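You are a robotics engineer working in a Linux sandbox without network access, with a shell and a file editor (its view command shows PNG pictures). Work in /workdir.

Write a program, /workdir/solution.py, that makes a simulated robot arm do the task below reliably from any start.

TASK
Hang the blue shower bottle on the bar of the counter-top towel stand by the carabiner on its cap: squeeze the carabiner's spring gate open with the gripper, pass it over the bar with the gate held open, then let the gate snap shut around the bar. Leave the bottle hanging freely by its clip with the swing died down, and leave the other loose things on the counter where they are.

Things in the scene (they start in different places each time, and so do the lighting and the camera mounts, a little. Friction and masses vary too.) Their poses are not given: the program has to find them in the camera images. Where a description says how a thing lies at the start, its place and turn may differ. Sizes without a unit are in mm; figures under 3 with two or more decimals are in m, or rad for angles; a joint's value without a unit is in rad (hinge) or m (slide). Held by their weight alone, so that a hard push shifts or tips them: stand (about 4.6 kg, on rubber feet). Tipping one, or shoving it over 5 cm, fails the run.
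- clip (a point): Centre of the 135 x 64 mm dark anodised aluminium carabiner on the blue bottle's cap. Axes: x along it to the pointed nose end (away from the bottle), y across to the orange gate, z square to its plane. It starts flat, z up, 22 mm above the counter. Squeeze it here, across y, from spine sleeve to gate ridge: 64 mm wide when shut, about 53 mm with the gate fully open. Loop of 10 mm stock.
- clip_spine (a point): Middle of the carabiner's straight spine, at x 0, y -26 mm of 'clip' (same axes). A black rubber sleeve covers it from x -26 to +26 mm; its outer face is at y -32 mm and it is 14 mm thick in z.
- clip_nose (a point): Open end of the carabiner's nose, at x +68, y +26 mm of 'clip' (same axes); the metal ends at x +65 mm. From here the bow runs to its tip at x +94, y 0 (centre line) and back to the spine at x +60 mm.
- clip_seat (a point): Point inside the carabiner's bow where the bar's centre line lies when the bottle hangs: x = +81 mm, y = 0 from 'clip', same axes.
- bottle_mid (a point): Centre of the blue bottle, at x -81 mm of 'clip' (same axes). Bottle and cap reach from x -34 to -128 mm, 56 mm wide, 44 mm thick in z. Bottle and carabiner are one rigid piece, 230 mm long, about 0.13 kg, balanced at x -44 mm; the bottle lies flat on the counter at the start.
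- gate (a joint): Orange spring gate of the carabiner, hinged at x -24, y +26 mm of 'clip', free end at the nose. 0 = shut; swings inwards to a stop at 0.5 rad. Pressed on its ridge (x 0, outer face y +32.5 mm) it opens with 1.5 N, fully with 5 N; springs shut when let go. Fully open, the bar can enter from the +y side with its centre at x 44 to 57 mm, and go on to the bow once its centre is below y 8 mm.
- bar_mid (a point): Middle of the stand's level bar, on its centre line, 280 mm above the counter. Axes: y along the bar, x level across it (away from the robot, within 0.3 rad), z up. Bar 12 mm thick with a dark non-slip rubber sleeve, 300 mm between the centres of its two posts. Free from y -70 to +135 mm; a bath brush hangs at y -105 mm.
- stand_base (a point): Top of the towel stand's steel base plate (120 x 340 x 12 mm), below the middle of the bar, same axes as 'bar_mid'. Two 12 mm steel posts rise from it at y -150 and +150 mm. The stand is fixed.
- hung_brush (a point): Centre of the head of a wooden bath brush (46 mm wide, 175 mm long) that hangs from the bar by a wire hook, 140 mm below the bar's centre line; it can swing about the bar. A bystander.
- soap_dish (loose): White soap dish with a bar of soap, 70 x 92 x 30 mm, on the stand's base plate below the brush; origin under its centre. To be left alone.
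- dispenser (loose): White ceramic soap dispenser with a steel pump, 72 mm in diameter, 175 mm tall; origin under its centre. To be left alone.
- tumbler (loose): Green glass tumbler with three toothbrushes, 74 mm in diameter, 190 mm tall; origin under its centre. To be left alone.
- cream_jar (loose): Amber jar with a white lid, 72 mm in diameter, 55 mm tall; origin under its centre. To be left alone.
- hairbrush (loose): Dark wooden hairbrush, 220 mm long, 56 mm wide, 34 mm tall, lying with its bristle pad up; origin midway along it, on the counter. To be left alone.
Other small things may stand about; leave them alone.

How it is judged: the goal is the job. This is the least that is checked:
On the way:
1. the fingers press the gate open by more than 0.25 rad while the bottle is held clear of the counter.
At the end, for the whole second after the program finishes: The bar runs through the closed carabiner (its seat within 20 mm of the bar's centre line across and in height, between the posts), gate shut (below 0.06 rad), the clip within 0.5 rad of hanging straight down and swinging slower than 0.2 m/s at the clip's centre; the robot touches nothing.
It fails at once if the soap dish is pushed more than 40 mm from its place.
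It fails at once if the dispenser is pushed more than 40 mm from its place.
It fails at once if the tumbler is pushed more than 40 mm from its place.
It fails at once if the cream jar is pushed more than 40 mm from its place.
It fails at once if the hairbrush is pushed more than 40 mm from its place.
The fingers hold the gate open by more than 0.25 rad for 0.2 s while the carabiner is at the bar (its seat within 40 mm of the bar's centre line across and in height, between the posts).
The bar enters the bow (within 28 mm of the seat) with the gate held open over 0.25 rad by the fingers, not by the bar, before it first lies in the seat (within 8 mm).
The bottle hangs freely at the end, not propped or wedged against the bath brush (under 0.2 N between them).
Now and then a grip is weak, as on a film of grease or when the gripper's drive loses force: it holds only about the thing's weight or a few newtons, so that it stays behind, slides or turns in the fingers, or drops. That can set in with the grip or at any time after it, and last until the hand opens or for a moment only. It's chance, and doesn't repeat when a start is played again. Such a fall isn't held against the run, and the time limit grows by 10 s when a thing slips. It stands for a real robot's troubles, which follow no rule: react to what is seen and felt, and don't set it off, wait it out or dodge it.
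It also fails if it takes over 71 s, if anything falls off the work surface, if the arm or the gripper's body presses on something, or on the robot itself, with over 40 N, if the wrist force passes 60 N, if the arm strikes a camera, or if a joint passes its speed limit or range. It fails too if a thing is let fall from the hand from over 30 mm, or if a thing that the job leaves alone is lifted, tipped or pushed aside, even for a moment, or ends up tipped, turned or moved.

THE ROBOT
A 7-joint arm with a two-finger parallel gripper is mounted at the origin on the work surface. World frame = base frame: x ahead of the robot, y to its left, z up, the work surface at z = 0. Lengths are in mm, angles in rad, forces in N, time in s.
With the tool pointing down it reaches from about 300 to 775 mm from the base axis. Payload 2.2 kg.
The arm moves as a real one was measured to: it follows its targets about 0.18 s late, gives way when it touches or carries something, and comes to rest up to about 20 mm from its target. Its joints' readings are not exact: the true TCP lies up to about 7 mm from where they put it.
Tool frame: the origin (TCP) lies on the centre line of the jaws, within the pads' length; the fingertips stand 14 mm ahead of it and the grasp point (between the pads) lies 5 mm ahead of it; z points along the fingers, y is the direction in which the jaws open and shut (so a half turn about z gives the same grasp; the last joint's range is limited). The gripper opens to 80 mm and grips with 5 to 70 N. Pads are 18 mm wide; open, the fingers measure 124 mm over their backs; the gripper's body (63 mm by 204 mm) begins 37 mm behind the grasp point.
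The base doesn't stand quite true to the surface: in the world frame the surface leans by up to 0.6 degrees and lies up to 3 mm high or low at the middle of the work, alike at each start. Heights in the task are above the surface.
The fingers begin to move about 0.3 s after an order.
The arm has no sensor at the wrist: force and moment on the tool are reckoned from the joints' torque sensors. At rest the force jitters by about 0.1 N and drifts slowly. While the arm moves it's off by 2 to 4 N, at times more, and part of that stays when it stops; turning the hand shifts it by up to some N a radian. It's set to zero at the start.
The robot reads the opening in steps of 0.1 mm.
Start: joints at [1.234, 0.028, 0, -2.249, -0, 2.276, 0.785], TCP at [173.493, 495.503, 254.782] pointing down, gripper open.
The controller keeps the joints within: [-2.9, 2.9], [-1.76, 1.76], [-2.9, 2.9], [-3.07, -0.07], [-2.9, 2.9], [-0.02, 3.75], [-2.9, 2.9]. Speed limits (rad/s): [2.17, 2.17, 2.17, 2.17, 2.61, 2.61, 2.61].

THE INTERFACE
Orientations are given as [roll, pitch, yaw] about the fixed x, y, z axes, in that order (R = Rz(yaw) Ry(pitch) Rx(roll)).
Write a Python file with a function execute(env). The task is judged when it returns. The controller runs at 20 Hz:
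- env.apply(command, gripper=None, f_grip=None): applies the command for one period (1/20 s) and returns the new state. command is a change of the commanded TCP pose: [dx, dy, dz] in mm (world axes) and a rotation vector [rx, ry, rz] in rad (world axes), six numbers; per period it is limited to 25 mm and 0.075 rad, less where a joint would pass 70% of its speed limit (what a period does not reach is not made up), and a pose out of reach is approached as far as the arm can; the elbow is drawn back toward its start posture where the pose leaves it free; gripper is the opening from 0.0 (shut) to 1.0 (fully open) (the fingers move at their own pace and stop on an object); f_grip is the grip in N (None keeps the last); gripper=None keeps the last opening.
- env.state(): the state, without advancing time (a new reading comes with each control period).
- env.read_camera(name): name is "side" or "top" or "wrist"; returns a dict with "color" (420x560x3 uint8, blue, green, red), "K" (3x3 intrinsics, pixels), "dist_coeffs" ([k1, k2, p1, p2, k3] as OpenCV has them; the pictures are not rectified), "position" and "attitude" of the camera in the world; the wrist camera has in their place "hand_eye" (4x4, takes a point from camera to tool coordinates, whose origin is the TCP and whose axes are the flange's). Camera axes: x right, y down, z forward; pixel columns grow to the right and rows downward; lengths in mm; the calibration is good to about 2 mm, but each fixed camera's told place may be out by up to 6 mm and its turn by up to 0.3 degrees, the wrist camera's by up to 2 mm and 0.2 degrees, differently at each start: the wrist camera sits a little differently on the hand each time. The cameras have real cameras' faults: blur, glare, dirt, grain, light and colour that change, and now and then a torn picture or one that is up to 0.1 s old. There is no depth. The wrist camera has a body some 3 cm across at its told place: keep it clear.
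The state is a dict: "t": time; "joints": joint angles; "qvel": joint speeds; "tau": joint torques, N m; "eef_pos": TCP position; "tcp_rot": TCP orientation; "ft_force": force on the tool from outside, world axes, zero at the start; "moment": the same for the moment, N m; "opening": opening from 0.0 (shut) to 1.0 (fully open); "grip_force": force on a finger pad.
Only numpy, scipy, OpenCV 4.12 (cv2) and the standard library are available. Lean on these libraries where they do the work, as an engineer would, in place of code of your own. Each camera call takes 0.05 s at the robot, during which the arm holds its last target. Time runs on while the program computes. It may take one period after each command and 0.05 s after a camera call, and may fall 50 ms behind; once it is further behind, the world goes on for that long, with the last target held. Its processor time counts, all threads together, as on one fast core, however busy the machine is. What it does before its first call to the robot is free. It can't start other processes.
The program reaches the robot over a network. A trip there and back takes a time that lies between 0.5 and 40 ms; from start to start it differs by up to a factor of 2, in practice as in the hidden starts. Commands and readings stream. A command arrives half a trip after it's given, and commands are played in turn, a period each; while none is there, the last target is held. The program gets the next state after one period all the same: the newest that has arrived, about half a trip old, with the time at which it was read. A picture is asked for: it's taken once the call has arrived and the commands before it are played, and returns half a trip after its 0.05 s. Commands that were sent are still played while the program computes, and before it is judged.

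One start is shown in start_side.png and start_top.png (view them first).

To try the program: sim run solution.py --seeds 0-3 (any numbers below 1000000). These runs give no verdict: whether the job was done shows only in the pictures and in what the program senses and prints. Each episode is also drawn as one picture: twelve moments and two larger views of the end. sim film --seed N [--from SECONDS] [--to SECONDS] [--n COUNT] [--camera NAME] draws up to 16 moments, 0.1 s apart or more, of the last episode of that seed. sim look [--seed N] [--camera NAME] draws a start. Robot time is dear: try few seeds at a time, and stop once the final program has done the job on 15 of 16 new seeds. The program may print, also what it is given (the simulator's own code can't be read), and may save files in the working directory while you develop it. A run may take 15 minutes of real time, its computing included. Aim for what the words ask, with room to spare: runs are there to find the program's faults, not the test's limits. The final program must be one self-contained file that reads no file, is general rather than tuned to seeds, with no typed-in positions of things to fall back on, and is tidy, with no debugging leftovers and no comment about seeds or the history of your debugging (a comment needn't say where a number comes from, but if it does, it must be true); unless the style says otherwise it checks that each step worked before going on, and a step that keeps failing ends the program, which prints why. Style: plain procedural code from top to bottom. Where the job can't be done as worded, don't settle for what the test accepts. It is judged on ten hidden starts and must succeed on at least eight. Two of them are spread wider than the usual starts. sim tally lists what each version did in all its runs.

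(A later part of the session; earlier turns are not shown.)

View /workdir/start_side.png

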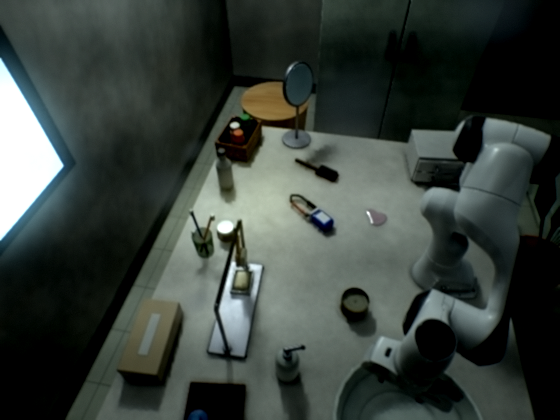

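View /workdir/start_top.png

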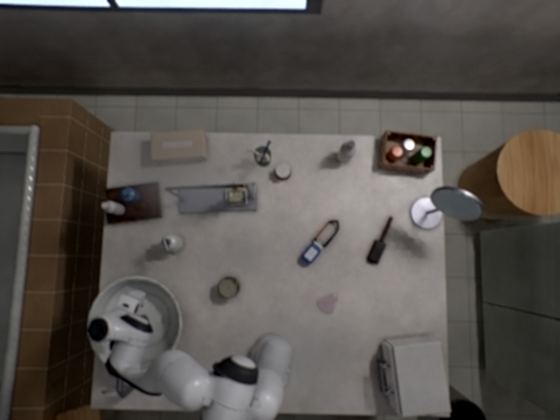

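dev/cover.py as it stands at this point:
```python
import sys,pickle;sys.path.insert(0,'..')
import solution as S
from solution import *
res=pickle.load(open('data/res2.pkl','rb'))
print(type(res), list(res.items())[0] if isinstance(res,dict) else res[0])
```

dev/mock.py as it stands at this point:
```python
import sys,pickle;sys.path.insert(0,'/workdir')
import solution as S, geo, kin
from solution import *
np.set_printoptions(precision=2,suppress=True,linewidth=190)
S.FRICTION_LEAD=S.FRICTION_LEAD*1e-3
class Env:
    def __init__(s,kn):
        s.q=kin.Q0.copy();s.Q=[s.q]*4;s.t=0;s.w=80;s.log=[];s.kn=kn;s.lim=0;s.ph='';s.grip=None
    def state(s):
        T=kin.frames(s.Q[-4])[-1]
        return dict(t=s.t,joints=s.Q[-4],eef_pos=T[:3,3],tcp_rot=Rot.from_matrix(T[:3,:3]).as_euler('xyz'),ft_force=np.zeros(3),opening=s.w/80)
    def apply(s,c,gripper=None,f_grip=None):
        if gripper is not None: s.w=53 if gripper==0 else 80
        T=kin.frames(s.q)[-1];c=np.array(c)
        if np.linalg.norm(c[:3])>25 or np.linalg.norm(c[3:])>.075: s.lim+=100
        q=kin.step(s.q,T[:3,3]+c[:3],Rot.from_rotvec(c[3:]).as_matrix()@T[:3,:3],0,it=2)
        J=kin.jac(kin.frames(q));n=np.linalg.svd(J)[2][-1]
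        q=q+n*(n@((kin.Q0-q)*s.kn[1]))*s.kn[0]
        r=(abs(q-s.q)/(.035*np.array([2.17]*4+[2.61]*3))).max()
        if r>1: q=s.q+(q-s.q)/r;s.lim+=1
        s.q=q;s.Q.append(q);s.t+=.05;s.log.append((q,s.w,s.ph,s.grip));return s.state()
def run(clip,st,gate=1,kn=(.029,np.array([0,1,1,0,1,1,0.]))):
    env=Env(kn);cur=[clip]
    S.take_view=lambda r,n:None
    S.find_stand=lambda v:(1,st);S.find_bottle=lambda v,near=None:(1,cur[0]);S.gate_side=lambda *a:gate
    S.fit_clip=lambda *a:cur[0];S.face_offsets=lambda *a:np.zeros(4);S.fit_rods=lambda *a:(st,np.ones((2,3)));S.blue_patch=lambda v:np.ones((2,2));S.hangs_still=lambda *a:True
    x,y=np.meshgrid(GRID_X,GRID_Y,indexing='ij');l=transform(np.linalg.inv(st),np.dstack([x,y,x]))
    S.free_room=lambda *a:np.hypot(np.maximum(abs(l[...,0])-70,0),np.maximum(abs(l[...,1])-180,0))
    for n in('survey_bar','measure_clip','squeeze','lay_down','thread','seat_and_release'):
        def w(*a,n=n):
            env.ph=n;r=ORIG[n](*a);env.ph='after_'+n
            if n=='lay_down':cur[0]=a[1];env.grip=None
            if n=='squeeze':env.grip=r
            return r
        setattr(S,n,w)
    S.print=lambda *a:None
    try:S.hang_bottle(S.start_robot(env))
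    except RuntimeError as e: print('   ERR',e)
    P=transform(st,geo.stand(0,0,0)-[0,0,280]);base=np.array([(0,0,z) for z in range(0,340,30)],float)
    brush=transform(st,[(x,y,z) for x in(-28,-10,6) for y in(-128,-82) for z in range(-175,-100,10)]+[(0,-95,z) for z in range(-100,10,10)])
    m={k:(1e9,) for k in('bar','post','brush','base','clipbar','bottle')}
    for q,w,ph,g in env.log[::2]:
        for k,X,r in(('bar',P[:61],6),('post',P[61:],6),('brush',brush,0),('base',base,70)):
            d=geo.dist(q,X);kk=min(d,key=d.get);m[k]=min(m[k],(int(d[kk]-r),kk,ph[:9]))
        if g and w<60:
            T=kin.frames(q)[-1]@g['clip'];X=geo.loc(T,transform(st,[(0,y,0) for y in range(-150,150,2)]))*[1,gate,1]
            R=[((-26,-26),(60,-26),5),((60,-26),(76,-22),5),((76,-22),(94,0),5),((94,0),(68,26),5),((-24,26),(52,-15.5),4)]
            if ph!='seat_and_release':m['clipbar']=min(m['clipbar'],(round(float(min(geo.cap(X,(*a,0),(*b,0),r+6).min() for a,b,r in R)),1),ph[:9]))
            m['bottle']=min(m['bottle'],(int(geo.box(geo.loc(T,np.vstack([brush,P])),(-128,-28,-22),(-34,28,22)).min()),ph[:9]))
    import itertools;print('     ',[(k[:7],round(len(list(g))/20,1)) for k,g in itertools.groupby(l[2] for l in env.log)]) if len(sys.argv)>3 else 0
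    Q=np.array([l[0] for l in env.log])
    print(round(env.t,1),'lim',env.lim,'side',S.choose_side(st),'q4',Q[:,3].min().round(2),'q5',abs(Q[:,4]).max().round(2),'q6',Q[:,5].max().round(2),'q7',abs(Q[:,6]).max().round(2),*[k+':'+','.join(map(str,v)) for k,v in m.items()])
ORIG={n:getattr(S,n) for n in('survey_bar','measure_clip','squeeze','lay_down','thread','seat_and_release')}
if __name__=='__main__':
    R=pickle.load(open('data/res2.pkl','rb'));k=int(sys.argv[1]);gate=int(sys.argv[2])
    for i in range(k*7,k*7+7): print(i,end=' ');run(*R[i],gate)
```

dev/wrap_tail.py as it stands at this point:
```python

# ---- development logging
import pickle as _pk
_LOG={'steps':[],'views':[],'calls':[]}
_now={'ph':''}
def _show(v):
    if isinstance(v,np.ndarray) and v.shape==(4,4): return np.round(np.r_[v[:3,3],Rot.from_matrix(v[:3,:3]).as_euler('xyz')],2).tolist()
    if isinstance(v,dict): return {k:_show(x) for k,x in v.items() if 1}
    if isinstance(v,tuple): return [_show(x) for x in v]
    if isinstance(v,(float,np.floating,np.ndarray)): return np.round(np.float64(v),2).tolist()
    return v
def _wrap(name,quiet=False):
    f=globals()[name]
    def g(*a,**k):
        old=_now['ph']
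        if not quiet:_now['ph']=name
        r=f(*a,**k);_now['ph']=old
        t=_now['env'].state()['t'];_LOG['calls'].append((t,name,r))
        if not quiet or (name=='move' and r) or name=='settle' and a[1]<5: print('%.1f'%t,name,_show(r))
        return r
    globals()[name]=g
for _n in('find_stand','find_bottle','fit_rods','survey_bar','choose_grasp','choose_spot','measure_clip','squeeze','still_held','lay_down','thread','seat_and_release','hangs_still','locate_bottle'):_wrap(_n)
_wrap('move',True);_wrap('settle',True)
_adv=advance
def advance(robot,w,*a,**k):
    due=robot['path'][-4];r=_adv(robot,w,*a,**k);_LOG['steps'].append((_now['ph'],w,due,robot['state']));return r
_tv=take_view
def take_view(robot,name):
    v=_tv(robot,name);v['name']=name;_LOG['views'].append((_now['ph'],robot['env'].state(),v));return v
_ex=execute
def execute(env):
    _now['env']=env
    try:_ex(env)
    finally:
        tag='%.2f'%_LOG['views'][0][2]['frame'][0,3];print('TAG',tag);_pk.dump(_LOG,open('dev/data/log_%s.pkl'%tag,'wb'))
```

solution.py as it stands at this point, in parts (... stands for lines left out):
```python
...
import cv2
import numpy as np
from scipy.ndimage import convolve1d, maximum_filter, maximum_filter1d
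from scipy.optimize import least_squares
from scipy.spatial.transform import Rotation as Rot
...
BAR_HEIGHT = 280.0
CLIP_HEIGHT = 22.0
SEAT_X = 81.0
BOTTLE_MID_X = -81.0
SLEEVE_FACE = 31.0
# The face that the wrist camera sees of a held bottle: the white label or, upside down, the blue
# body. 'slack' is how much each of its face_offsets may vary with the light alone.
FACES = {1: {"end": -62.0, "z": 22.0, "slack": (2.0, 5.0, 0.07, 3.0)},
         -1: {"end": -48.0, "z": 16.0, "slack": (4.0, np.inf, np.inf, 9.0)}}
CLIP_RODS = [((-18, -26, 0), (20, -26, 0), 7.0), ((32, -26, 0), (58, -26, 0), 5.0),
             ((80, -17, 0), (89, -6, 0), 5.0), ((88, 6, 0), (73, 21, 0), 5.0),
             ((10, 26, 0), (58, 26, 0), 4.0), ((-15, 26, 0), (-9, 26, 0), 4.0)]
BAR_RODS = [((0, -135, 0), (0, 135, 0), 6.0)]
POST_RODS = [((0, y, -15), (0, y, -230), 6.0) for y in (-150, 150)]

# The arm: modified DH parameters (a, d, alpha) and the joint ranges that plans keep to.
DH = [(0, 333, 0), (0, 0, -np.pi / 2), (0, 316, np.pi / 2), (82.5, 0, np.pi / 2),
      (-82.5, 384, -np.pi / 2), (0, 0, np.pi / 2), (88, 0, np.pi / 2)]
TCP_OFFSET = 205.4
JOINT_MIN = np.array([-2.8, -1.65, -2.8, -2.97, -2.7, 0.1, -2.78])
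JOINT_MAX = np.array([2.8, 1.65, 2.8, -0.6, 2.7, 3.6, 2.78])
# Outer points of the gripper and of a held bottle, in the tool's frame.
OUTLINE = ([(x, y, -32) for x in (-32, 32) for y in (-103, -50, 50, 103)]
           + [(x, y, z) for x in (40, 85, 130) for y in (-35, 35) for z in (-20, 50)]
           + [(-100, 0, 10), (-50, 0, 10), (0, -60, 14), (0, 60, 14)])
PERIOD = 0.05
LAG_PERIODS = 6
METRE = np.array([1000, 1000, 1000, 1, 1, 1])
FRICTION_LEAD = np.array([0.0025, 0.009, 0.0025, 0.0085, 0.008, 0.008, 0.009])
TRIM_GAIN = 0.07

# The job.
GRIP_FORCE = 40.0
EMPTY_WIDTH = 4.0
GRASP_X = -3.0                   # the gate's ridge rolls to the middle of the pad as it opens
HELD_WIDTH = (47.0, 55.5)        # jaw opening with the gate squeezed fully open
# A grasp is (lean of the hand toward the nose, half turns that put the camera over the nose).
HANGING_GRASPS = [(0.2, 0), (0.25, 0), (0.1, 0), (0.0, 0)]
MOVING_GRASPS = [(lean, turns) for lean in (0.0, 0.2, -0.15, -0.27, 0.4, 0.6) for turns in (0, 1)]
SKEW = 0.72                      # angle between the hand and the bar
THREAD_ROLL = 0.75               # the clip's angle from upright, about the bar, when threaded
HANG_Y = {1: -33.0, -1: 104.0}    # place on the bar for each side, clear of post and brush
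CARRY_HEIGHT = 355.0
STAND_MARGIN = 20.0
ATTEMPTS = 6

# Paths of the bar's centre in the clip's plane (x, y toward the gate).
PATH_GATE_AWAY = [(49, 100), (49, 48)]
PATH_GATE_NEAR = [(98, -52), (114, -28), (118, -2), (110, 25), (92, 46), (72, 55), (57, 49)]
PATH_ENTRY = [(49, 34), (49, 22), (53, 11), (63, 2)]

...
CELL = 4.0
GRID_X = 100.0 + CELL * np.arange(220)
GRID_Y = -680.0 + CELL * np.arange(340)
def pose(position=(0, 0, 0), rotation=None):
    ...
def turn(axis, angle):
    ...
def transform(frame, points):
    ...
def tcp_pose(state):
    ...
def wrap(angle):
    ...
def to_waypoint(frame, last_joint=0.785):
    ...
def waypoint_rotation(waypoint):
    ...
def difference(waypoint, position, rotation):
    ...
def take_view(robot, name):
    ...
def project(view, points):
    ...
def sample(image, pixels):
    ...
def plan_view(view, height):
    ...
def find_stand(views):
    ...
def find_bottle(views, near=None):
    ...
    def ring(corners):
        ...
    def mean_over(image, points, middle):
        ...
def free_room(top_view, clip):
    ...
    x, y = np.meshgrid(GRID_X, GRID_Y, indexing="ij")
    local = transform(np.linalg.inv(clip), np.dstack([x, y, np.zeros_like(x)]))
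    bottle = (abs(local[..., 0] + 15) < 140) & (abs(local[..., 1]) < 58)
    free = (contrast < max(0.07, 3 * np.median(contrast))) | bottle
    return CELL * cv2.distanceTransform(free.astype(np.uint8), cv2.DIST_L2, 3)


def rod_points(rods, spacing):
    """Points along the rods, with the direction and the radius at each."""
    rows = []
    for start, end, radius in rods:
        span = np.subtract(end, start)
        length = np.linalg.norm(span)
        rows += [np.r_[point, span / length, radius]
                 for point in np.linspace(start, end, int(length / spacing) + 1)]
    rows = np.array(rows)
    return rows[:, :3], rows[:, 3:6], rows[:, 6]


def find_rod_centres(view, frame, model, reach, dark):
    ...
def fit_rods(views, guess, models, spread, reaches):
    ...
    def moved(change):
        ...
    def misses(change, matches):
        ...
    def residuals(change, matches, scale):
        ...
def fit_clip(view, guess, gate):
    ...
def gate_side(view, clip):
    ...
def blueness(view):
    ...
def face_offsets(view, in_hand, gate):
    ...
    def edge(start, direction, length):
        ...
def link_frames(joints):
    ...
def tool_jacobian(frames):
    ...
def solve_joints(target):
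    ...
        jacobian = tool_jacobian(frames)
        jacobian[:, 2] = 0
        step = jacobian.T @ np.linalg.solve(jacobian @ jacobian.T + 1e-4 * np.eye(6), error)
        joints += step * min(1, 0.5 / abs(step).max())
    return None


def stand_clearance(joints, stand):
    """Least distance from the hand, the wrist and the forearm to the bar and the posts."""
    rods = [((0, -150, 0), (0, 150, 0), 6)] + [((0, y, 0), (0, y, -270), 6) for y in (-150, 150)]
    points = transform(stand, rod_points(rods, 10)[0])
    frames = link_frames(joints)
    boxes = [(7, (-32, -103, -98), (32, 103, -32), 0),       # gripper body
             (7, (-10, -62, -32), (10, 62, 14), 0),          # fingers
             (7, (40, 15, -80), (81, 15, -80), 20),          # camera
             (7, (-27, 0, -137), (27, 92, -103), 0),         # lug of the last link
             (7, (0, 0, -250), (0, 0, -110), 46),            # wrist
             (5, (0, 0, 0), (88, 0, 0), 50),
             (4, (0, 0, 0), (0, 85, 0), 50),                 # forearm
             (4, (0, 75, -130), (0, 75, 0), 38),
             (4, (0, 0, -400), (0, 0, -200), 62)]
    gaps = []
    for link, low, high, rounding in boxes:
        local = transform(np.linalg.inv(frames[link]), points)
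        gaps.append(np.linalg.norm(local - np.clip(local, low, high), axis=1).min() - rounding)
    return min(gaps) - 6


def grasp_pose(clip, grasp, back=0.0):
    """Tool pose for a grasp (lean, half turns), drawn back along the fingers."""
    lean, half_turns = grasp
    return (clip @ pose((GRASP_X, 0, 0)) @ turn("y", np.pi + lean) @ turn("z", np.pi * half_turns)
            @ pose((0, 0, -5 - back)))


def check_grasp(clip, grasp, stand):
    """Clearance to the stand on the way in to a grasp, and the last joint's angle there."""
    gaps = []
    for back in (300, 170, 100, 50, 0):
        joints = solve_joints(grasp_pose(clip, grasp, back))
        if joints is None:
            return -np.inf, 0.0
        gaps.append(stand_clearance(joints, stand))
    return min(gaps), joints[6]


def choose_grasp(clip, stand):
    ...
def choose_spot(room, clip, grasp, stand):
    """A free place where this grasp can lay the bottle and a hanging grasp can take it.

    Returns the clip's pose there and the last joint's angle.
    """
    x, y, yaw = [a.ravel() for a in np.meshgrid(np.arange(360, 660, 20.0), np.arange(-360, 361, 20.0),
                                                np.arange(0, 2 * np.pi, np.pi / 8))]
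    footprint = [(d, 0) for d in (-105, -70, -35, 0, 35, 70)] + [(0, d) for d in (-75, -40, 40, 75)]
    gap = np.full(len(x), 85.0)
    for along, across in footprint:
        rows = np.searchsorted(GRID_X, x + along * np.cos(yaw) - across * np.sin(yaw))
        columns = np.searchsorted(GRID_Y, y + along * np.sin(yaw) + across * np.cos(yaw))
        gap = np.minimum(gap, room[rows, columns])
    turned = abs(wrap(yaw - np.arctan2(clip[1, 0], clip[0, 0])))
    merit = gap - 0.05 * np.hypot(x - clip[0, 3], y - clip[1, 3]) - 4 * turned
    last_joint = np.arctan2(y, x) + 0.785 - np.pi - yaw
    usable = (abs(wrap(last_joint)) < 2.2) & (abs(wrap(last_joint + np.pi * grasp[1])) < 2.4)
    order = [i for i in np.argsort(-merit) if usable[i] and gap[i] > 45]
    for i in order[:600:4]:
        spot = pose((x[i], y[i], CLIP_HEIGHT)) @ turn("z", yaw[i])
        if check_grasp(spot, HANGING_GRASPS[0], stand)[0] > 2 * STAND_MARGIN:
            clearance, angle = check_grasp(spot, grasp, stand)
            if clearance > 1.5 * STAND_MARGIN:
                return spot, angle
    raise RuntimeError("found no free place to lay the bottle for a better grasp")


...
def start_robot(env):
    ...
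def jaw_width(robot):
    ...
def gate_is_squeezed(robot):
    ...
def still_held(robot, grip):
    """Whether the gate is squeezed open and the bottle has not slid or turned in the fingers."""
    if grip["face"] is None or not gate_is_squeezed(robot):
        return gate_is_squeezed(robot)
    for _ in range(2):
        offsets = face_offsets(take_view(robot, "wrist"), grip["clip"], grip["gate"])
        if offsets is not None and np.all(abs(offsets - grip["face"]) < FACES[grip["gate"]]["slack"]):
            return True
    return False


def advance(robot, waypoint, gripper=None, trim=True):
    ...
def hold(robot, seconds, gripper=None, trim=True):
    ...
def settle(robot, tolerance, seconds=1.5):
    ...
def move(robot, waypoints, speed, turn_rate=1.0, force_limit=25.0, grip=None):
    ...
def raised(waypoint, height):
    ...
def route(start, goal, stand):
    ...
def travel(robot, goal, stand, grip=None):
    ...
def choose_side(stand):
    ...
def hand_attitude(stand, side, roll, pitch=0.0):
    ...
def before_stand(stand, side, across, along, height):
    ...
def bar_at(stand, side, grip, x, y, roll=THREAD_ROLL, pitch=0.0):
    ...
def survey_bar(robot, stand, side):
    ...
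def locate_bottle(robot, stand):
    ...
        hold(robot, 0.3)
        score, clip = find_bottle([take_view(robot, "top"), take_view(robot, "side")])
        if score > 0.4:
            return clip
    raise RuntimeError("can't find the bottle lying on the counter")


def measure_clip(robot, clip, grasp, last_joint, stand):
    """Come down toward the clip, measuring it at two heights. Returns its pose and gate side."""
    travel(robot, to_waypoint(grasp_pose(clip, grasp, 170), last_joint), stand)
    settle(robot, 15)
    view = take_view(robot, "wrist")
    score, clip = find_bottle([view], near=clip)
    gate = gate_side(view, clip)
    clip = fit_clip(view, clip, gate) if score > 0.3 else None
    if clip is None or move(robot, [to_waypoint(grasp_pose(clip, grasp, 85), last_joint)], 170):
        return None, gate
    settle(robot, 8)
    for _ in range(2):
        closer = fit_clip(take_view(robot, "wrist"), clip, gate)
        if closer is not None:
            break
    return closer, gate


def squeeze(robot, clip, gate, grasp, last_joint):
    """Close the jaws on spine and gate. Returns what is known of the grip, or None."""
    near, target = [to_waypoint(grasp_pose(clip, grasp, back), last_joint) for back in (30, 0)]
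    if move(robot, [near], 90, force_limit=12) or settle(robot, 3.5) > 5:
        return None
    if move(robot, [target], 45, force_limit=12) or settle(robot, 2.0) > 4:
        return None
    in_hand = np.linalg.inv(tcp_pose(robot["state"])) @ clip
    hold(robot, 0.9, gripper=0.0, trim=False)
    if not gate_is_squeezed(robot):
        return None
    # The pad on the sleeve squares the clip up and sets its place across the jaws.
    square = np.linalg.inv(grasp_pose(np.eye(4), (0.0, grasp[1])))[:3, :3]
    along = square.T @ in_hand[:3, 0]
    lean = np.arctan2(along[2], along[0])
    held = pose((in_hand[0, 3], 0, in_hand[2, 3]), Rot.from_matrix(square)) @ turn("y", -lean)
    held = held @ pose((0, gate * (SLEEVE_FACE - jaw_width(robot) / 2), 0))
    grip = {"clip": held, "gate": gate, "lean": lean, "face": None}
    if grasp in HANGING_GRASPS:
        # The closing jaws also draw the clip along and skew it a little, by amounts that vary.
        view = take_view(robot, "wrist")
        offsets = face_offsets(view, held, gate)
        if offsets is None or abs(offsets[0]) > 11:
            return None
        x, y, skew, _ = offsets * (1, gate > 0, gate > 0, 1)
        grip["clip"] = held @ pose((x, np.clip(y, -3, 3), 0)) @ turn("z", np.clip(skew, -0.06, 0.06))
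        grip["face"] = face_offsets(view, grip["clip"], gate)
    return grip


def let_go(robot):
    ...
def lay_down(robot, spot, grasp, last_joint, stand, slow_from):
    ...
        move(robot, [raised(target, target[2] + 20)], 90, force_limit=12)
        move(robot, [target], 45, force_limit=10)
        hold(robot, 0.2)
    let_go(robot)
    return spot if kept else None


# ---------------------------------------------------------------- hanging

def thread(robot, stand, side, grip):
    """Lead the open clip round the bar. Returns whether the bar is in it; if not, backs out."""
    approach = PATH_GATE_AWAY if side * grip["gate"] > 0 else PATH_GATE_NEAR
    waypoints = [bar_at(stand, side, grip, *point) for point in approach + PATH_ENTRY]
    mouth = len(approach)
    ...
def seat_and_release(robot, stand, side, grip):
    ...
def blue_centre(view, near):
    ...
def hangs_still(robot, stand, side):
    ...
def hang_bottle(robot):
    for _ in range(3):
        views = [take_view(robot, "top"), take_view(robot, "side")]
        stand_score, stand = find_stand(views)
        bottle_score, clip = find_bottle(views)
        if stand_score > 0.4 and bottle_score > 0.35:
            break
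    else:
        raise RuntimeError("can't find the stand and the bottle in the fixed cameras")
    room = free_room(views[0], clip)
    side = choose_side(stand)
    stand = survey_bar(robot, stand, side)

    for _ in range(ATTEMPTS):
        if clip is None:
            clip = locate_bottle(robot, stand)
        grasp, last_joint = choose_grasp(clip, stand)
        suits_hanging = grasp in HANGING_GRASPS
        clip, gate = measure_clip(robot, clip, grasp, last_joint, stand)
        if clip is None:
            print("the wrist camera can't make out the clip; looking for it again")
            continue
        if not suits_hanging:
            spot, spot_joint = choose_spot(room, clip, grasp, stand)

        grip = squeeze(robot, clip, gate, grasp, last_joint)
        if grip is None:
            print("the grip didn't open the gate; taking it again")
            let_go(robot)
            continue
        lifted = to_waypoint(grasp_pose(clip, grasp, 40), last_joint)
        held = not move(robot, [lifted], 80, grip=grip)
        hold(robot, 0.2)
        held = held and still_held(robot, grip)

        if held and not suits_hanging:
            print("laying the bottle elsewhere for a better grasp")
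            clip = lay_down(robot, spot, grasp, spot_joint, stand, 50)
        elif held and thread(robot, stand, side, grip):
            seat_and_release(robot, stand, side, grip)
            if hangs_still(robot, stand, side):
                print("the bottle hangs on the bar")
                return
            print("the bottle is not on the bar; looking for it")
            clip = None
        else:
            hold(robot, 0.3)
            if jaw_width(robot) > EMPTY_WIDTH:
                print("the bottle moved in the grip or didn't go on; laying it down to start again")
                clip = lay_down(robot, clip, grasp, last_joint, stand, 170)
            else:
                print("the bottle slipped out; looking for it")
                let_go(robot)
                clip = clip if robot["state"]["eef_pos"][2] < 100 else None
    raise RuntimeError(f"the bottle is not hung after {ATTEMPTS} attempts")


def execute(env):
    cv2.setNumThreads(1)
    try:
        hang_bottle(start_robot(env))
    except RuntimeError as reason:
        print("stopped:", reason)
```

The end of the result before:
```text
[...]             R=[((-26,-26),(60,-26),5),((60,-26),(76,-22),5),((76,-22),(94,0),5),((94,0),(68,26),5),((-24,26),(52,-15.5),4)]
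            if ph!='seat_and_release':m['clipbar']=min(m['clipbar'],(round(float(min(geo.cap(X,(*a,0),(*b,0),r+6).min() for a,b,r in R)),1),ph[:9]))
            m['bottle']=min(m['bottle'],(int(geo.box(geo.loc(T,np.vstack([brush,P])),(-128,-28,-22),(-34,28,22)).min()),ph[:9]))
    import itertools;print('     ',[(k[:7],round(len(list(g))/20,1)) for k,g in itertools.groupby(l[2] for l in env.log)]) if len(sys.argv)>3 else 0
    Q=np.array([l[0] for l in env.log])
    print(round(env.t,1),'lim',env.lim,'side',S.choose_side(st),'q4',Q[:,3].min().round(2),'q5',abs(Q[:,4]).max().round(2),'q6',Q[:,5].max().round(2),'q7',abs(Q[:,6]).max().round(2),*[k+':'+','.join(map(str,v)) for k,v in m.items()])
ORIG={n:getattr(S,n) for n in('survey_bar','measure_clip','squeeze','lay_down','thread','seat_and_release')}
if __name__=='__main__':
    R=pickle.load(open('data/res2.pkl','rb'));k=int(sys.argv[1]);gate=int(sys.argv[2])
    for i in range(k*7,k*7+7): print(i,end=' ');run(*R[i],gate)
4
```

```bash
cd /workdir/dev && cat > cover.py <<'E'
import sys,pickle;sys.path.insert(0,'..')
import solution as S
from solution import *
res=pickle.load(open('data/res2.pkl','rb'))
rng=np.random.default_rng(0)
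def gp(clip,g,back=0.):
    lean,ht,roll,x,z=g
    return clip@pose((x,0,z))@turn('x',roll)@turn('y',np.pi+lean)@turn('z',np.pi*ht)@pose((0,0,-5-back))
S.grasp_pose=gp
A=[(l,t,0,-3,0) for l,t in HANGING_GRASPS+MOVING_GRASPS]
B=[(l,t,r,-75,10) for l in (0,.35,-.35,.6,-.6) for r in (0,.35,-.35) for t in (0,1)]
out=[]
for i in range(150):
    st=res[i%28][1]
    while 1:
        c=transform(st,(-110,rng.uniform(-250,250),0))[:2]+rng.normal(0,90,2)
        clip=pose((*c,22))@turn('z',rng.uniform(-3.14,3.14))@pose((44,0,0))
        L=transform(np.linalg.inv(st)@clip,[(x,0,0) for x in(-128,-60,0,60,94)])
        if not np.any((abs(L[:,0])<80)&(abs(L[:,1])<190)) and np.hypot(*c)>170:break
    a=any(check_grasp(clip,g,st)[0]>3 for g in A)
    b=a or any(check_grasp(clip,g,st)[0]>3 for g in B)
    out.append((a,b,np.hypot(*clip[:2,3])))
o=np.array(out);print(o[:,:2].mean(0));print(np.sort(o[o[:,0]==0,2]).round());print(np.sort(o[o[:,1]==0,2]).round())
E
time python3 cover.py
```

```text
[0.9 1. ]
[162. 173. 173. 210. 213. 216. 258. 278. 371. 412. 468. 573. 764. 775.
 802.]
[]

real	0m13.571s
user	0m13.910s
sys	0m0.208s
```

```bash
cd /workdir/dev && cat > cover2.py <<'E'
exec(open('cover.py').read().split('out=[]')[0])
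B=[(l,t,r,-3,0) for l in (0,.2,-.15,-.27,.4,.6,.8) for r in (0,.15,-.15) for t in (0,1)]
C=[(l,t,r,-75,10) for l in (0,.35,-.35,.6,-.6) for r in (0,.35,-.35) for t in (0,1)]
for c,st in [((203,22,2.09),(569,198,-.14)),((161,-71,-1.96),(552,-159,.15)),((538,124,.52),(459,350,.28))]:
    clip=pose((c[0],c[1],22))@turn('z',c[2]);st=pose((st[0],st[1],285))@turn('z',st[2])
    for G in(A,B,C): print(c,max((round(check_grasp(clip,g,st)[0],0),g) for g in G))
out=[]
for i in range(200):
    st=res[i%28][1]
    while 1:
        c=transform(st,(-140,rng.uniform(-250,250),0))[:2]+rng.normal(0,110,2)
        clip=pose((*c,22))@turn('z',rng.uniform(-3.14,3.14))@pose((44,0,0))
        L=transform(np.linalg.inv(st)@clip,[(x,0,0) for x in(-128,-60,0,60,94)])
        if not np.any((abs(L[:,0])<80)&(abs(L[:,1])<190)) and np.hypot(*c)>170:break
    a=any(check_grasp(clip,g,st)[0]>3 for g in A)
    b=a or any(check_grasp(clip,g,st)[0]>3 for g in B)
    out.append((a,b,np.hypot(*clip[:2,3])))
o=np.array(out);print(o[:,:2].mean(0));print(np.sort(o[o[:,0]==0,2]).round());print(np.sort(o[o[:,1]==0,2]).round())
E
time python3 cover2.py
```

```text
(203, 22, 2.09) (-inf, (0.6, 1, 0, -3, 0))
(203, 22, 2.09) (-inf, (0.8, 1, 0.15, -3, 0))
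(203, 22, 2.09) (np.float64(217.0), (-0.6, 0, -0.35, -75, 10))
(161, -71, -1.96) (-inf, (0.6, 1, 0, -3, 0))
(161, -71, -1.96) (np.float64(274.0), (0.8, 1, -0.15, -3, 0))
(161, -71, -1.96) (np.float64(121.0), (-0.6, 0, -0.35, -75, 10))
(538, 124, 0.52) (np.float64(-6.0), (0.1, 0, 0, -3, 0))
(538, 124, 0.52) (np.float64(-6.0), (0, 1, 0, -3, 0))
(538, 124, 0.52) (np.float64(70.0), (-0.6, 1, 0.35, -75, 10))
[0.855 0.925]
[148. 149. 170. 180. 194. 207. 211. 222. 222. 237. 239. 246. 247. 256.
 262. 380. 442. 499. 525. 532. 568. 623. 661. 684. 698. 827. 855. 881.
 924.]
[148. 149. 170. 180. 194. 211. 222. 380. 499. 532. 623. 684. 855. 881.
 924.]

real	0m17.232s
user	0m17.633s
sys	0m0.137s
```

```bash
cd /workdir && cp solution.py dev/v10.py && python3 - <<'E'
s=open('solution.py').read()
def rep(a,b,n=1):
    global s
    assert s.count(a)==n,(a,s.count(a))
    s=s.replace(a,b)
rep('''BAR_RODS = [(''','''EDGE_RODS = [((-10, 0, 36), (55, 0, 36), 5.0)]      # the clip's upper rod if the bottle is on its side
BAR_RODS = [(''')
rep('''FRICTION_LEAD = np.array([0.0025, 0.009, 0.0025, 0.0085, 0.008, 0.008, 0.009])
TRIM_GAIN = 0.07
''','''FRICTION_LEAD = np.array([0.0025, 0.009, 0.0025, 0.0085, 0.008, 0.008, 0.009])     # see advance
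TRIM_GAIN = 0.07
''')
rep('''EMPTY_WIDTH = 4.0
GRASP_X = -3.0                   # the gate's ridge rolls to the middle of the pad as it opens
HELD_WIDTH = (47.0, 55.5)        # jaw opening with the gate squeezed fully open
# A grasp is (lean of the hand toward the nose, half turns that put the camera over the nose).
HANGING_GRASPS = [(0.2, 0), (0.25, 0), (0.1, 0), (0.0, 0)]
MOVING_GRASPS = [(lean, turns) for lean in (0.0, 0.2, -0.15, -0.27, 0.4, 0.6) for turns in (0, 1)]
''','''EMPTY_WIDTH = 4.0                # jaw opening below which nothing is held
HELD_WIDTH = (47.0, 55.5)        # jaw opening with the gate squeezed fully open
BODY_WIDTH = (38.0, 68.0)        # jaw opening on the bottle's body, either way across
ON_CLIP = (-3, 0, 0)             # the gate's ridge rolls to the middle of the pad as it opens
ON_BODY = (-76, 0, 11)
# A grasp is (place in the clip's frame, lean of the hand toward the nose, its roll to the side,
# half turns about the fingers). With no half turn the camera is over the bottle's end.
HANGING_GRASPS = [(ON_CLIP, lean, 0.0, 0) for lean in (0.2, 0.25, 0.1, 0.0)]
MOVING_GRASPS = [(ON_BODY, lean, roll, turns) for roll in (0.0, 0.2, -0.2, 0.35, -0.35)
                 for lean in (0.0, 0.3, -0.3) for turns in (0, 1)]
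''')
rep('''HANG_Y = {1: -33.0, -1: 104.0}    #''','''HANG_Y = {1: -33.0, -1: 104.0}   #''')
rep('''ATTEMPTS = 6''','''ATTEMPTS = 8''')
rep('''def stand_clearance(joints, stand):
    """Least distance from the hand, the wrist and the forearm to the bar and the posts."""
    rods = [((0, -150, 0), (0, 150, 0), 6)] + [((0, y, 0), (0, y, -270), 6) for y in (-150, 150)]
    points = transform(stand, rod_points(rods, 10)[0])
''','''def clearance(joints, stand):
    """Least distance from the hand, the wrist and the forearm to the stand and the arm's base."""
    rods = [((0, -150, 0), (0, 150, 0), 6)] + [((0, y, 0), (0, y, -270), 6) for y in (-150, 150)]
    rods = [(*transform(stand, ends), radius) for *ends, radius in rods]
    points, _, radii = rod_points(rods + [((0, 0, 0), (0, 0, 330), 90)], 10)
''')
rep('''        gaps.append(np.linalg.norm(local - np.clip(local, low, high), axis=1).min() - rounding)
    return min(gaps) - 6
''','''        gaps.append(np.linalg.norm(local - np.clip(local, low, high), axis=1) - radii - rounding)
    return np.min(gaps)
''')
rep('''    """Tool pose for a grasp (lean, half turns), drawn back along the fingers."""
    lean, half_turns = grasp
    return (clip @ pose((GRASP_X, 0, 0)) @ turn("y", np.pi + lean) @ turn("z", np.pi * half_turns)
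            @ pose((0, 0, -5 - back)))
''','''    """Tool pose for a grasp, drawn back along the fingers."""
    place, lean, roll, half_turns = grasp
    attitude = Rot.from_euler("XYZ", [roll, np.pi + lean, np.pi * half_turns])
    return clip @ pose(place, attitude) @ pose((0, 0, -5 - back))
''')
rep('''    """Clearance to the stand on the way in to a grasp''','''    """Clearance on the way in to a grasp''')
rep('stand_clearance(joints, stand))','clearance(joints, stand))')
rep('''    footprint = [(d, 0) for d in (-105, -70, -35, 0, 35, 70)] + [(0, d) for d in (-75, -40, 40, 75)]
''','''    footprint = [(d, 0) for d in (-105, -70, -35, 0, 35, 70)]
    footprint += [(place[0], d) for place in (ON_CLIP, ON_BODY) for d in (-75, -40, 40, 75)]
''')
rep('''        rows = np.searchsorted(GRID_X, x + along * np.cos(yaw) - across * np.sin(yaw))
        columns = np.searchsorted(GRID_Y, y + along * np.sin(yaw) + across * np.cos(yaw))
        gap = np.minimum(gap, room[rows, columns])
''','''        gap = np.minimum(gap, room_at(room, x + along * np.cos(yaw) - across * np.sin(yaw),
                                      y + along * np.sin(yaw) + across * np.cos(yaw)))
''')
rep('''def rod_points(rods, spacing):''','''def room_at(room, x, y):
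    return room[np.searchsorted(GRID_X[:-1], x), np.searchsorted(GRID_Y[:-1], y)]


def rod_points(rods, spacing):''')
rep('np.pi * grasp[1])) < 2.4','np.pi * grasp[3])) < 2.4')
rep('''            clearance, angle = check_grasp(spot, grasp, stand)
            if clearance > 1.5''','''            margin, angle = check_grasp(spot, grasp, stand)
            if margin > 1.5''')
rep('''    if grip["face"] is None or not gate_is_squeezed(robot):
        return gate_is_squeezed(robot)
''','''    if not gate_is_squeezed(robot):
        return False
''')
a=s.index('def measure_clip(');b=s.index('# ---------------------------------------------------------------- hanging')
s=s[:a]+'''def sight_bottle(robot, clip, grasp, last_joint, stand):
    """Look at the bottle from above a grasp. Returns the clip's pose, or None, and the gate's side.

    The side is None, and the pose only rough, if the clip isn't seen to lie flat.
    """
    travel(robot, to_waypoint(grasp_pose(clip, grasp, 170), last_joint), stand)
    settle(robot, 15)
    for _ in range(2):
        view = take_view(robot, "wrist")
        score, rough = find_bottle([view], near=clip)
        gate = gate_side(view, rough)
        fitted = fit_clip(view, rough, gate) if score > 0.3 else None
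        if fitted is not None:
            return fitted, gate
    return (rough if score > 0.3 else None), None


def tip_over(robot, clip, grasp, last_joint, stand, room):
    """Push over a bottle that lies on its side, toward where there is more room.

    Returns the rough pose in which it should then lie, or None.
    """
    spread = np.array([1, 30, 1, 0.001, 0.001, 0.2])
    clip, shares = fit_rods([take_view(robot, "wrist")], clip, [(rod_points(EDGE_RODS, 3), True)],
                            spread, (36, 8, 3))

    def space(sign):
        swept = clip @ pose((0, 80 * sign, 0))
        return min(check_grasp(swept, grasp, stand)[0], room_at(room, *swept[:2, 3]))

    sign = max((1, -1), key=space)
    if shares[0, 0] < 0.5 or space(sign) < 3:
        return None
    above, astride, swept = [to_waypoint(grasp_pose(clip @ pose((0, sign * y, 0)), grasp, back), last_joint)
                             for y, back in ((10, 80), (10, 32), (80, 32))]
    if move(robot, [above], 150, force_limit=12) or settle(robot, 5) > 8:
        return None
    if move(robot, [astride], 70, force_limit=10) or move(robot, [swept], 70, force_limit=10):
        return None
    hold(robot, 0.3)
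    return clip @ pose((0, 48 * sign, 0))


def shift_bottle(robot, clip, grasp, last_joint, stand, room):
    """Carry the bottle by its body to where it can be taken for hanging. Returns its rough pose."""
    spot, spot_joint = choose_spot(room, clip, grasp, stand)
    near, target = [to_waypoint(grasp_pose(clip, grasp, back), last_joint) for back in (45, 0)]
    if move(robot, [near], 150, force_limit=12) or settle(robot, 4) > 8:
        return None
    move(robot, [target], 50, force_limit=10)
    hold(robot, 0.2)
    hold(robot, 1.1, gripper=0.0, trim=False)
    if not BODY_WIDTH[0] < jaw_width(robot) < BODY_WIDTH[1]:
        let_go(robot)
        return clip
    move(robot, [near], 80)
    hold(robot, 0.3)
    if jaw_width(robot) < BODY_WIDTH[0]:
        let_go(robot)
        return clip
    return lay_down(robot, spot, grasp, spot_joint, stand, 50)


def measure_clip(robot, clip, gate, grasp, last_joint):
    """The clip's pose as seen from close above it, or None."""
    if move(robot, [to_waypoint(grasp_pose(clip, grasp, 85), last_joint)], 170):
        return None
    settle(robot, 8)
    for _ in range(2):
        closer = fit_clip(take_view(robot, "wrist"), clip, gate)
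        if closer is not None:
            break
    return closer


def squeeze(robot, clip, gate, grasp, last_joint):
    """Close the jaws on spine and gate. Returns what is known of the grip, or None."""
    near, target = [to_waypoint(grasp_pose(clip, grasp, back), last_joint) for back in (30, 0)]
    if move(robot, [near], 90, force_limit=12) or settle(robot, 3.5) > 5:
        return None
    if move(robot, [target], 45, force_limit=12) or settle(robot, 2.0) > 4:
        return None
    in_hand = np.linalg.inv(tcp_pose(robot["state"])) @ clip
    hold(robot, 0.9, gripper=0.0, trim=False)
    if not gate_is_squeezed(robot):
        return None
    # The pad on the sleeve squares the clip up and sets its place across the jaws.
    lean = np.arctan2(-in_hand[2, 0], -in_hand[0, 0])
    held = pose((in_hand[0, 3], 0, in_hand[2, 3])) @ turn("y", np.pi - lean)
    held = held @ pose((0, gate * (SLEEVE_FACE - jaw_width(robot) / 2), 0))
    # The closing jaws also draw the clip along and skew it a little, by amounts that vary.
    for _ in range(2):
        view = take_view(robot, "wrist")
        offsets = face_offsets(view, held, gate)
        if offsets is not None and abs(offsets[0]) < 11:
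            x, y, skew, _ = offsets * (1, gate > 0, gate > 0, 1)
            seen = held @ pose((x, np.clip(y, -3, 3), 0)) @ turn("z", np.clip(skew, -0.06, 0.06))
            face = face_offsets(view, seen, gate)
            if face is not None:
                return {"clip": seen, "gate": gate, "lean": lean, "face": face}
    return None


def let_go(robot):
    hold(robot, 0.75, gripper=1.0, trim=False)


def jaws_are_empty(robot):
    """Waits for the jaws to stop, and tells whether they have shut on nothing."""
    for _ in range(8):
        before = jaw_width(robot)
        hold(robot, 0.2)
        if abs(jaw_width(robot) - before) < 0.5:
            break
    return jaw_width(robot) < EMPTY_WIDTH


def lay_down(robot, spot, grasp, last_joint, stand, slow_from):
    """Lay the bottle on the counter, going slowly over the last slow_from mm, and let go.

    Returns its rough pose, or None if it was lost on the way.
    """
    above, target = [to_waypoint(grasp_pose(spot, grasp, back), last_joint) for back in (slow_from, 1)]
    offset = robot["path"][-1] - above
    if offset[2] > 0 or np.linalg.norm(offset[:2]) > 50 or abs(offset[3]) > 0.2:
        travel(robot, above, stand)
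    kept = jaw_width(robot) > EMPTY_WIDTH
    if kept:
        if not move(robot, [raised(target, target[2] + 20)], 90, force_limit=12):
            move(robot, [target], 45, force_limit=10)
        hold(robot, 0.2)
    let_go(robot)
    return spot if kept else None


'''+s[b:]
a=s.index('    for _ in range(ATTEMPTS):');b=s.index('def execute(env)')
s=s[:a]+'''    for _ in range(ATTEMPTS):
        if clip is None:
            clip = locate_bottle(robot, stand)
        grasp, last_joint = choose_grasp(clip, stand)
        clip, gate = sight_bottle(robot, clip, grasp, last_joint, stand)
        if clip is None:
            print("the bottle isn't where it was expected; looking for it")
            continue
        if grasp not in HANGING_GRASPS:
            print("laying the bottle elsewhere for a better grasp")
            clip = shift_bottle(robot, clip, grasp, last_joint, stand, room)
            continue
        if gate is None:
            print("the bottle seems to lie on its side; tipping it over")
            clip = tip_over(robot, clip, grasp, last_joint, stand, room)
            continue
        clip = measure_clip(robot, clip, gate, grasp, last_joint)
        if clip is None:
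            print("the wrist camera can't make out the clip; looking for it again")
            continue

        grip = squeeze(robot, clip, gate, grasp, last_joint)
        if grip is None:
            print("the grip on the clip isn't good; taking it again")
            let_go(robot)
            continue
        held = not move(robot, [to_waypoint(grasp_pose(clip, grasp, 40), last_joint)], 80, grip=grip)
        hold(robot, 0.2)

        if held and still_held(robot, grip) and thread(robot, stand, side, grip):
            seat_and_release(robot, stand, side, grip)
            if hangs_still(robot, stand, side):
                print("the bottle hangs on the bar")
                return
            print("the bottle is not on the bar; looking for it")
            clip = None
        elif jaws_are_empty(robot):
            print("the bottle slipped out; looking for it")
            let_go(robot)
            clip = clip if robot["state"]["eef_pos"][2] < 100 else None
        else:
            print("the bottle moved in the grip or didn't go on; laying it down to start again")
            clip = lay_down(robot, clip, grasp, last_joint, stand, 170)
    raise RuntimeError(f"the bottle is not hung after {ATTEMPTS} attempts")


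'''+s[b:]
open('solution.py','w').write(s)
E
grep -n "GRASP_X\|stand_clearance\|DBG" solution.py
cd dev; cat > t5.py <<'E'
import sys,pickle;sys.path.insert(0,'..')
import solution as S, v10
from solution import *
np.set_printoptions(precision=2,suppress=True)
c=pose((500,100,22))@turn('z',.4)
for l,t in((.2,0),(.3,1)): print(abs(grasp_pose(c,(ON_CLIP,l,0,t),30)-v10.grasp_pose(c,(l,t),30)).max())
ih=np.linalg.inv(grasp_pose(c,HANGING_GRASPS[0]))@c
sq=np.linalg.inv(v10.grasp_pose(np.eye(4),(0.,0)))[:3,:3];al=sq.T@ih[:3,0];le=np.arctan2(al[2],al[0])
print(le,np.arctan2(-ih[2,0],-ih[0,0]),abs(pose((0,0,0),Rot.from_matrix(sq))@turn('y',-le)-turn('y',np.pi-le)).max())
L=pickle.load(open('data/L23.pkl','rb'))
V=[v for ph,st,v in L['views'] if ph=='measure_clip'][2:]
for v in V:
    sc,r=find_bottle([v],near=pose((393,37,22))@turn('z',-2.75))
    f,sh=fit_rods([v],r,[(rod_points(EDGE_RODS,3),True)],np.array([1,30,1,.001,.001,.2]),(36,8,3))
    print(sc,r[:3,3],f[:3,3],np.arctan2(f[1,0],f[0,0]),sh)
im=v['image'].copy()
for p in project(v,transform(f,rod_points(EDGE_RODS,5)[0])):cv2.circle(im,tuple(p.astype(int)),1,(0,255,0),-1)
for p in project(v,transform(f,[(-34,0,34),(-128,0,34),(0,0,42)])):cv2.circle(im,tuple(p.astype(int)),3,(0,255,255),-1)
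for p in project(v,transform(r,[(-76,0,34),(0,0,42)])):cv2.circle(im,tuple(p.astype(int)),3,(0,0,255),-1)
cv2.imwrite('../m.png',im)
w=[(s[3]['t'],s[3]['opening']*80) for s in L['steps'] if s[0] in('squeeze','thread')]
print([round(x[1],1) for x in w if 16.2<x[0]<17.4]);print([round(x[1],1) for x in w if 23.2<x[0]<26])
E
python3 t5.py
```

View /workdir/m.png

```text
0.0
6.162975822039155e-33
0.20000000000000015 0.20000000000000004 2.7755575615628914e-16
0.46703967 [401.61  63.04  22.  ] [406.8  43.6  22. ] -2.698928670582563 [[0.73]]
0.45567596 [401.61  63.04  22.  ] [406.79  43.61  22.  ] -2.700987198972068 [[0.73]]
0.47034442 [401.61  63.04  22.  ] [406.12  46.13  22.  ] -2.6474170437997118 [[0.77]]
0.46781072 [401.61  63.04  22.  ] [406.77  43.7   22.  ] -2.698483774054994 [[0.73]]
0.46808422 [401.61  63.04  22.  ] [406.77  43.69  22.  ] -2.6998660592384156 [[0.73]]
[80.0, 80.0, 80.0, 80.0, 80.0, 80.0, 80.0, 80.0, 80.0, 79.3, 76.0, 71.6, 66.8, 62.0, 57.1, 52.3, 52.0, 52.0, 52.0, 52.0, 52.0]
[52.0, 52.0, 52.0, 52.0, 52.0, 52.0, 52.0, 52.9, 56.2, 60.5, 64.8, 66.9, 67.7, 67.8, 68.0, 67.2, 64.0, 59.6, 54.9, 49.9, 45.0, 40.0, 35.0, 30.1, 25.0, 20.1, 15.2, 10.1, 5.2, 1.8, 0.6, 0.4, 0.4, 0.4, 0.4, 0.4, 0.4, 0.4, 0.4, 0.4, 0.4, 0.4, 0.4, 0.4, 0.4, 0.4, 0.4, 0.4, 0.4, 0.4, 0.4, 0.4]
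```

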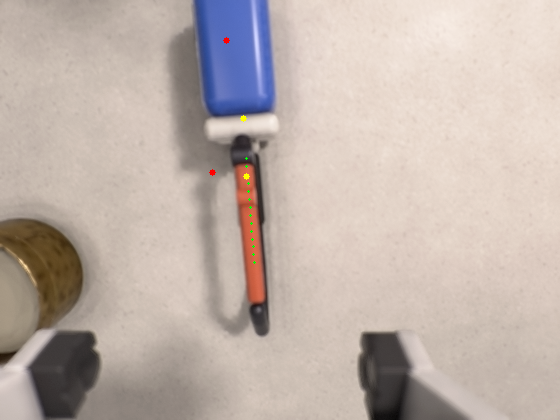

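```bash
cd /workdir/dev && sed -i "s/('survey_bar','measure_clip',/('survey_bar','sight_bottle','shift_bottle','tip_over','measure_clip',/g" mock.py && sed -i "s/'measure_clip','squeeze'/'sight_bottle','shift_bottle','tip_over','measure_clip','squeeze'/" wrap_tail.py && for k in 0 1 2 3; do (OMP_NUM_THREADS=1 python3 mock.py $k 1 > o$k.txt 2>&1 &) ; done; sleep 100; cat o0.txt o1.txt o2.txt o3.txt
cat > t6.py <<'E'
import sys,pickle;sys.path.insert(0,'..')
from solution import *
import time,v10
for i,(c,st) in enumerate(pickle.load(open('data/res2.pkl','rb'))):
    t=time.process_time();g,j=choose_grasp(c,st)
    if g not in HANGING_GRASPS: print(i,c[:2,3],g,j,check_grasp(c,g,st)[0],time.process_time()-t)
E
python3 t6.py
```

```text
0 26.7 lim 1 side 1 q4 -2.26 q5 1.34 q6 2.37 q7 2.73 bar:12,hand,thread post:17,hand,seat_and_ brush:26,fing,seat_and_ base:239,l5,thread clipbar:4.7,thread bottle:10,seat_and_
1 32.1 lim 0 side -1 q4 -2.66 q5 1.09 q6 2.62 q7 2.45 bar:8,hand,thread post:12,fing,thread brush:9,hand,seat_and_ base:142,hand,thread clipbar:6.0,thread bottle:18,seat_and_
2 27.1 lim 0 side 1 q4 -2.28 q5 1.3 q6 2.32 q7 1.91 bar:12,hand,thread post:17,hand,seat_and_ brush:26,fing,seat_and_ base:244,l5,thread clipbar:4.7,thread bottle:10,seat_and_
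3 34.4 lim 0 side -1 q4 -2.56 q5 1.5 q6 2.93 q7 2.37 bar:12,l7,thread post:12,fing,thread brush:9,hand,seat_and_ base:196,l5,survey_ba clipbar:6.0,thread bottle:18,seat_and_
4 29.8 lim 0 side 1 q4 -2.34 q5 1.19 q6 2.96 q7 1.48 bar:12,hand,thread post:17,hand,seat_and_ brush:26,fing,seat_and_ base:237,l5,measure_c clipbar:4.7,thread bottle:10,seat_and_
5 27.4 lim 0 side 1 q4 -2.55 q5 1.24 q6 2.91 q7 1.15 bar:12,hand,thread post:17,hand,seat_and_ brush:26,fing,seat_and_ base:198,l5,sight_bot clipbar:4.7,thread bottle:10,seat_and_
6 51.0 lim 0 side -1 q4 -2.73 q5 1.51 q6 2.71 q7 2.48 bar:12,l7,thread post:12,fing,thread brush:9,hand,seat_and_ base:164,l5,thread clipbar:6.0,thread bottle:18,seat_and_
7 36.2 lim 0 side -1 q4 -2.91 q5 1.94 q6 2.45 q7 2.66 bar:12,l7,thread post:12,fing,thread brush:9,hand,seat_and_ base:129,l5,thread clipbar:6.0,thread bottle:18,seat_and_
8 30.2 lim 0 side 1 q4 -2.52 q5 1.43 q6 2.99 q7 1.68 bar:12,hand,thread post:17,hand,seat_and_ brush:26,fing,seat_and_ base:198,l5,thread clipbar:4.7,thread bottle:10,seat_and_
9 32.7 lim 0 side -1 q4 -2.83 q5 1.55 q6 2.69 q7 2.47 bar:14,hand,thread post:17,fing,thread brush:10,hand,seat_and_ base:144,l5,thread clipbar:6.3,thread bottle:26,seat_and_
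10 27.7 lim 0 side 1 q4 -2.68 q5 1.0 q6 2.65 q7 1.36 bar:12,hand,thread post:17,hand,seat_and_ brush:26,fing,seat_and_ base:163,l5,sight_bot clipbar:4.8,thread bottle:10,seat_and_
11 45.0 lim 0 side 1 q4 -2.43 q5 1.07 q6 2.88 q7 2.37 bar:12,hand,thread post:17,hand,seat_and_ brush:26,fing,seat_and_ base:221,l5,lay_down clipbar:4.7,thread bottle:10,seat_and_
12 28.0 lim 0 side 1 q4 -2.3 q5 1.14 q6 2.5 q7 1.49 bar:12,hand,thread post:17,hand,seat_and_ brush:26,fing,seat_and_ base:243,l5,thread clipbar:4.7,thread bottle:10,seat_and_
13 50.9 lim 0 side -1 q4 -2.69 q5 1.47 q6 2.74 q7 2.39 bar:12,l7,thread post:12,fing,thread brush:9,hand,seat_and_ base:171,l5,survey_ba clipbar:6.0,thread bottle:18,seat_and_
14 33.8 lim 0 side -1 q4 -2.37 q5 1.3 q6 2.87 q7 2.34 bar:12,l7,thread post:12,fing,thread brush:9,hand,seat_and_ base:233,l5,survey_ba clipbar:6.0,thread bottle:18,seat_and_
15 27.6 lim 0 side 1 q4 -2.59 q5 1.36 q6 2.82 q7 1.1 bar:12,hand,thread post:17,hand,seat_and_ brush:26,fing,seat_and_ base:188,l5,sight_bot clipbar:4.7,thread bottle:10,seat_and_
16 31.8 lim 0 side -1 q4 -2.48 q5 1.67 q6 2.94 q7 2.43 bar:12,l7,thread post:12,fing,thread brush:9,hand,seat_and_ base:212,l5,thread clipbar:6.0,thread bottle:18,seat_and_
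17 45.6 lim 0 side 1 q4 -2.66 q5 1.86 q6 2.85 q7 2.32 bar:12,hand,thread post:17,hand,seat_and_ brush:26,fing,seat_and_ base:132,l5,thread clipbar:4.7,thread bottle:10,seat_and_
18 51.2 lim 0 side -1 q4 -2.6 q5 1.67 q6 2.64 q7 2.39 bar:12,l7,thread post:12,fing,thread brush:9,hand,seat_and_ base:190,l5,survey_ba clipbar:6.0,thread bottle:18,seat_and_
19 31.9 lim 0 side -1 q4 -2.74 q5 1.13 q6 2.92 q7 2.69 bar:12,l7,thread post:12,fing,thread brush:9,hand,seat_and_ base:162,l5,thread clipbar:6.0,thread bottle:18,seat_and_
20 31.2 lim 0 side -1 q4 -2.66 q5 1.32 q6 2.59 q7 2.77 bar:14,hand,thread post:17,fing,thread brush:10,hand,seat_and_ base:178,l5,survey_ba clipbar:6.4,thread bottle:26,seat_and_
21 27.6 lim 0 side 1 q4 -2.48 q5 1.21 q6 2.81 q7 0.97 bar:12,hand,thread post:17,hand,seat_and_ brush:26,fing,seat_and_ base:212,l5,thread clipbar:4.7,thread bottle:10,seat_and_
22 31.9 lim 0 side -1 q4 -2.64 q5 1.25 q6 3.0 q7 2.3 bar:12,l7,thread post:12,fing,thread brush:9,hand,seat_and_ base:182,l5,survey_ba clipbar:6.0,thread bottle:18,seat_and_
23 27.1 lim 0 side 1 q4 -2.25 q5 1.27 q6 2.48 q7 2.43 bar:12,hand,thread post:17,hand,seat_and_ brush:26,fing,seat_and_ base:250,l5,survey_ba clipbar:4.7,thread bottle:10,seat_and_
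24 33.8 lim 3 side -1 q4 -2.64 q5 1.29 q6 3.04 q7 2.32 bar:12,l7,thread post:12,fing,thread brush:9,hand,seat_and_ base:183,l5,survey_ba clipbar:6.0,thread bottle:18,seat_and_
25 28.2 lim 0 side 1 q4 -2.75 q5 1.55 q6 2.61 q7 1.08 bar:12,hand,thread post:17,hand,seat_and_ brush:26,fing,seat_and_ base:150,l5,sight_bot clipbar:4.7,thread bottle:10,seat_and_
26 44.6 lim 0 side 1 q4 -2.63 q5 1.71 q6 2.81 q7 2.49 bar:12,hand,thread post:17,hand,seat_and_ brush:26,fing,seat_and_ base:137,l5,thread clipbar:4.7,thread bottle:10,seat_and_
27 37.1 lim 0 side -1 q4 -2.46 q5 1.54 q6 2.5 q7 2.38 bar:12,l7,thread post:12,fing,thread brush:9,hand,seat_and_ base:216,l5,survey_ba clipbar:6.0,thread bottle:18,seat_and_
6 [580.5        230.14805771] ((-76, 0, 11), 0.0, 0.0, 1) 0.03232786834799084 96.84109039152628 0.05163354900000017
11 [ 486.14805771 -219.5       ] ((-76, 0, 11), 0.0, 0.0, 1) -0.28784423310091967 201.80500528226844 0.06372616599999992
13 [601.27564928 149.27564928] ((-76, 0, 11), 0.0, 0.0, 1) 0.17274402259076993 120.09363204102584 0.09404259100000001
17 [ 518.23999193 -159.03565735] ((-76, 0, 11), 0.0, 0.0, 1) 0.14159199377987441 121.29104365421995 0.09780958000000028
18 [590.99735802 278.83424213] ((-76, 0, 11), 0.0, 0.0, 1) -0.037204940244588425 152.48915692666657 0.07454232600000044
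26 [586.99735802 -77.16575787] ((-76, 0, 11), 0.0, 0.0, 0) 2.4906298257638815 50.206662020903195 0.14231398499999992
```

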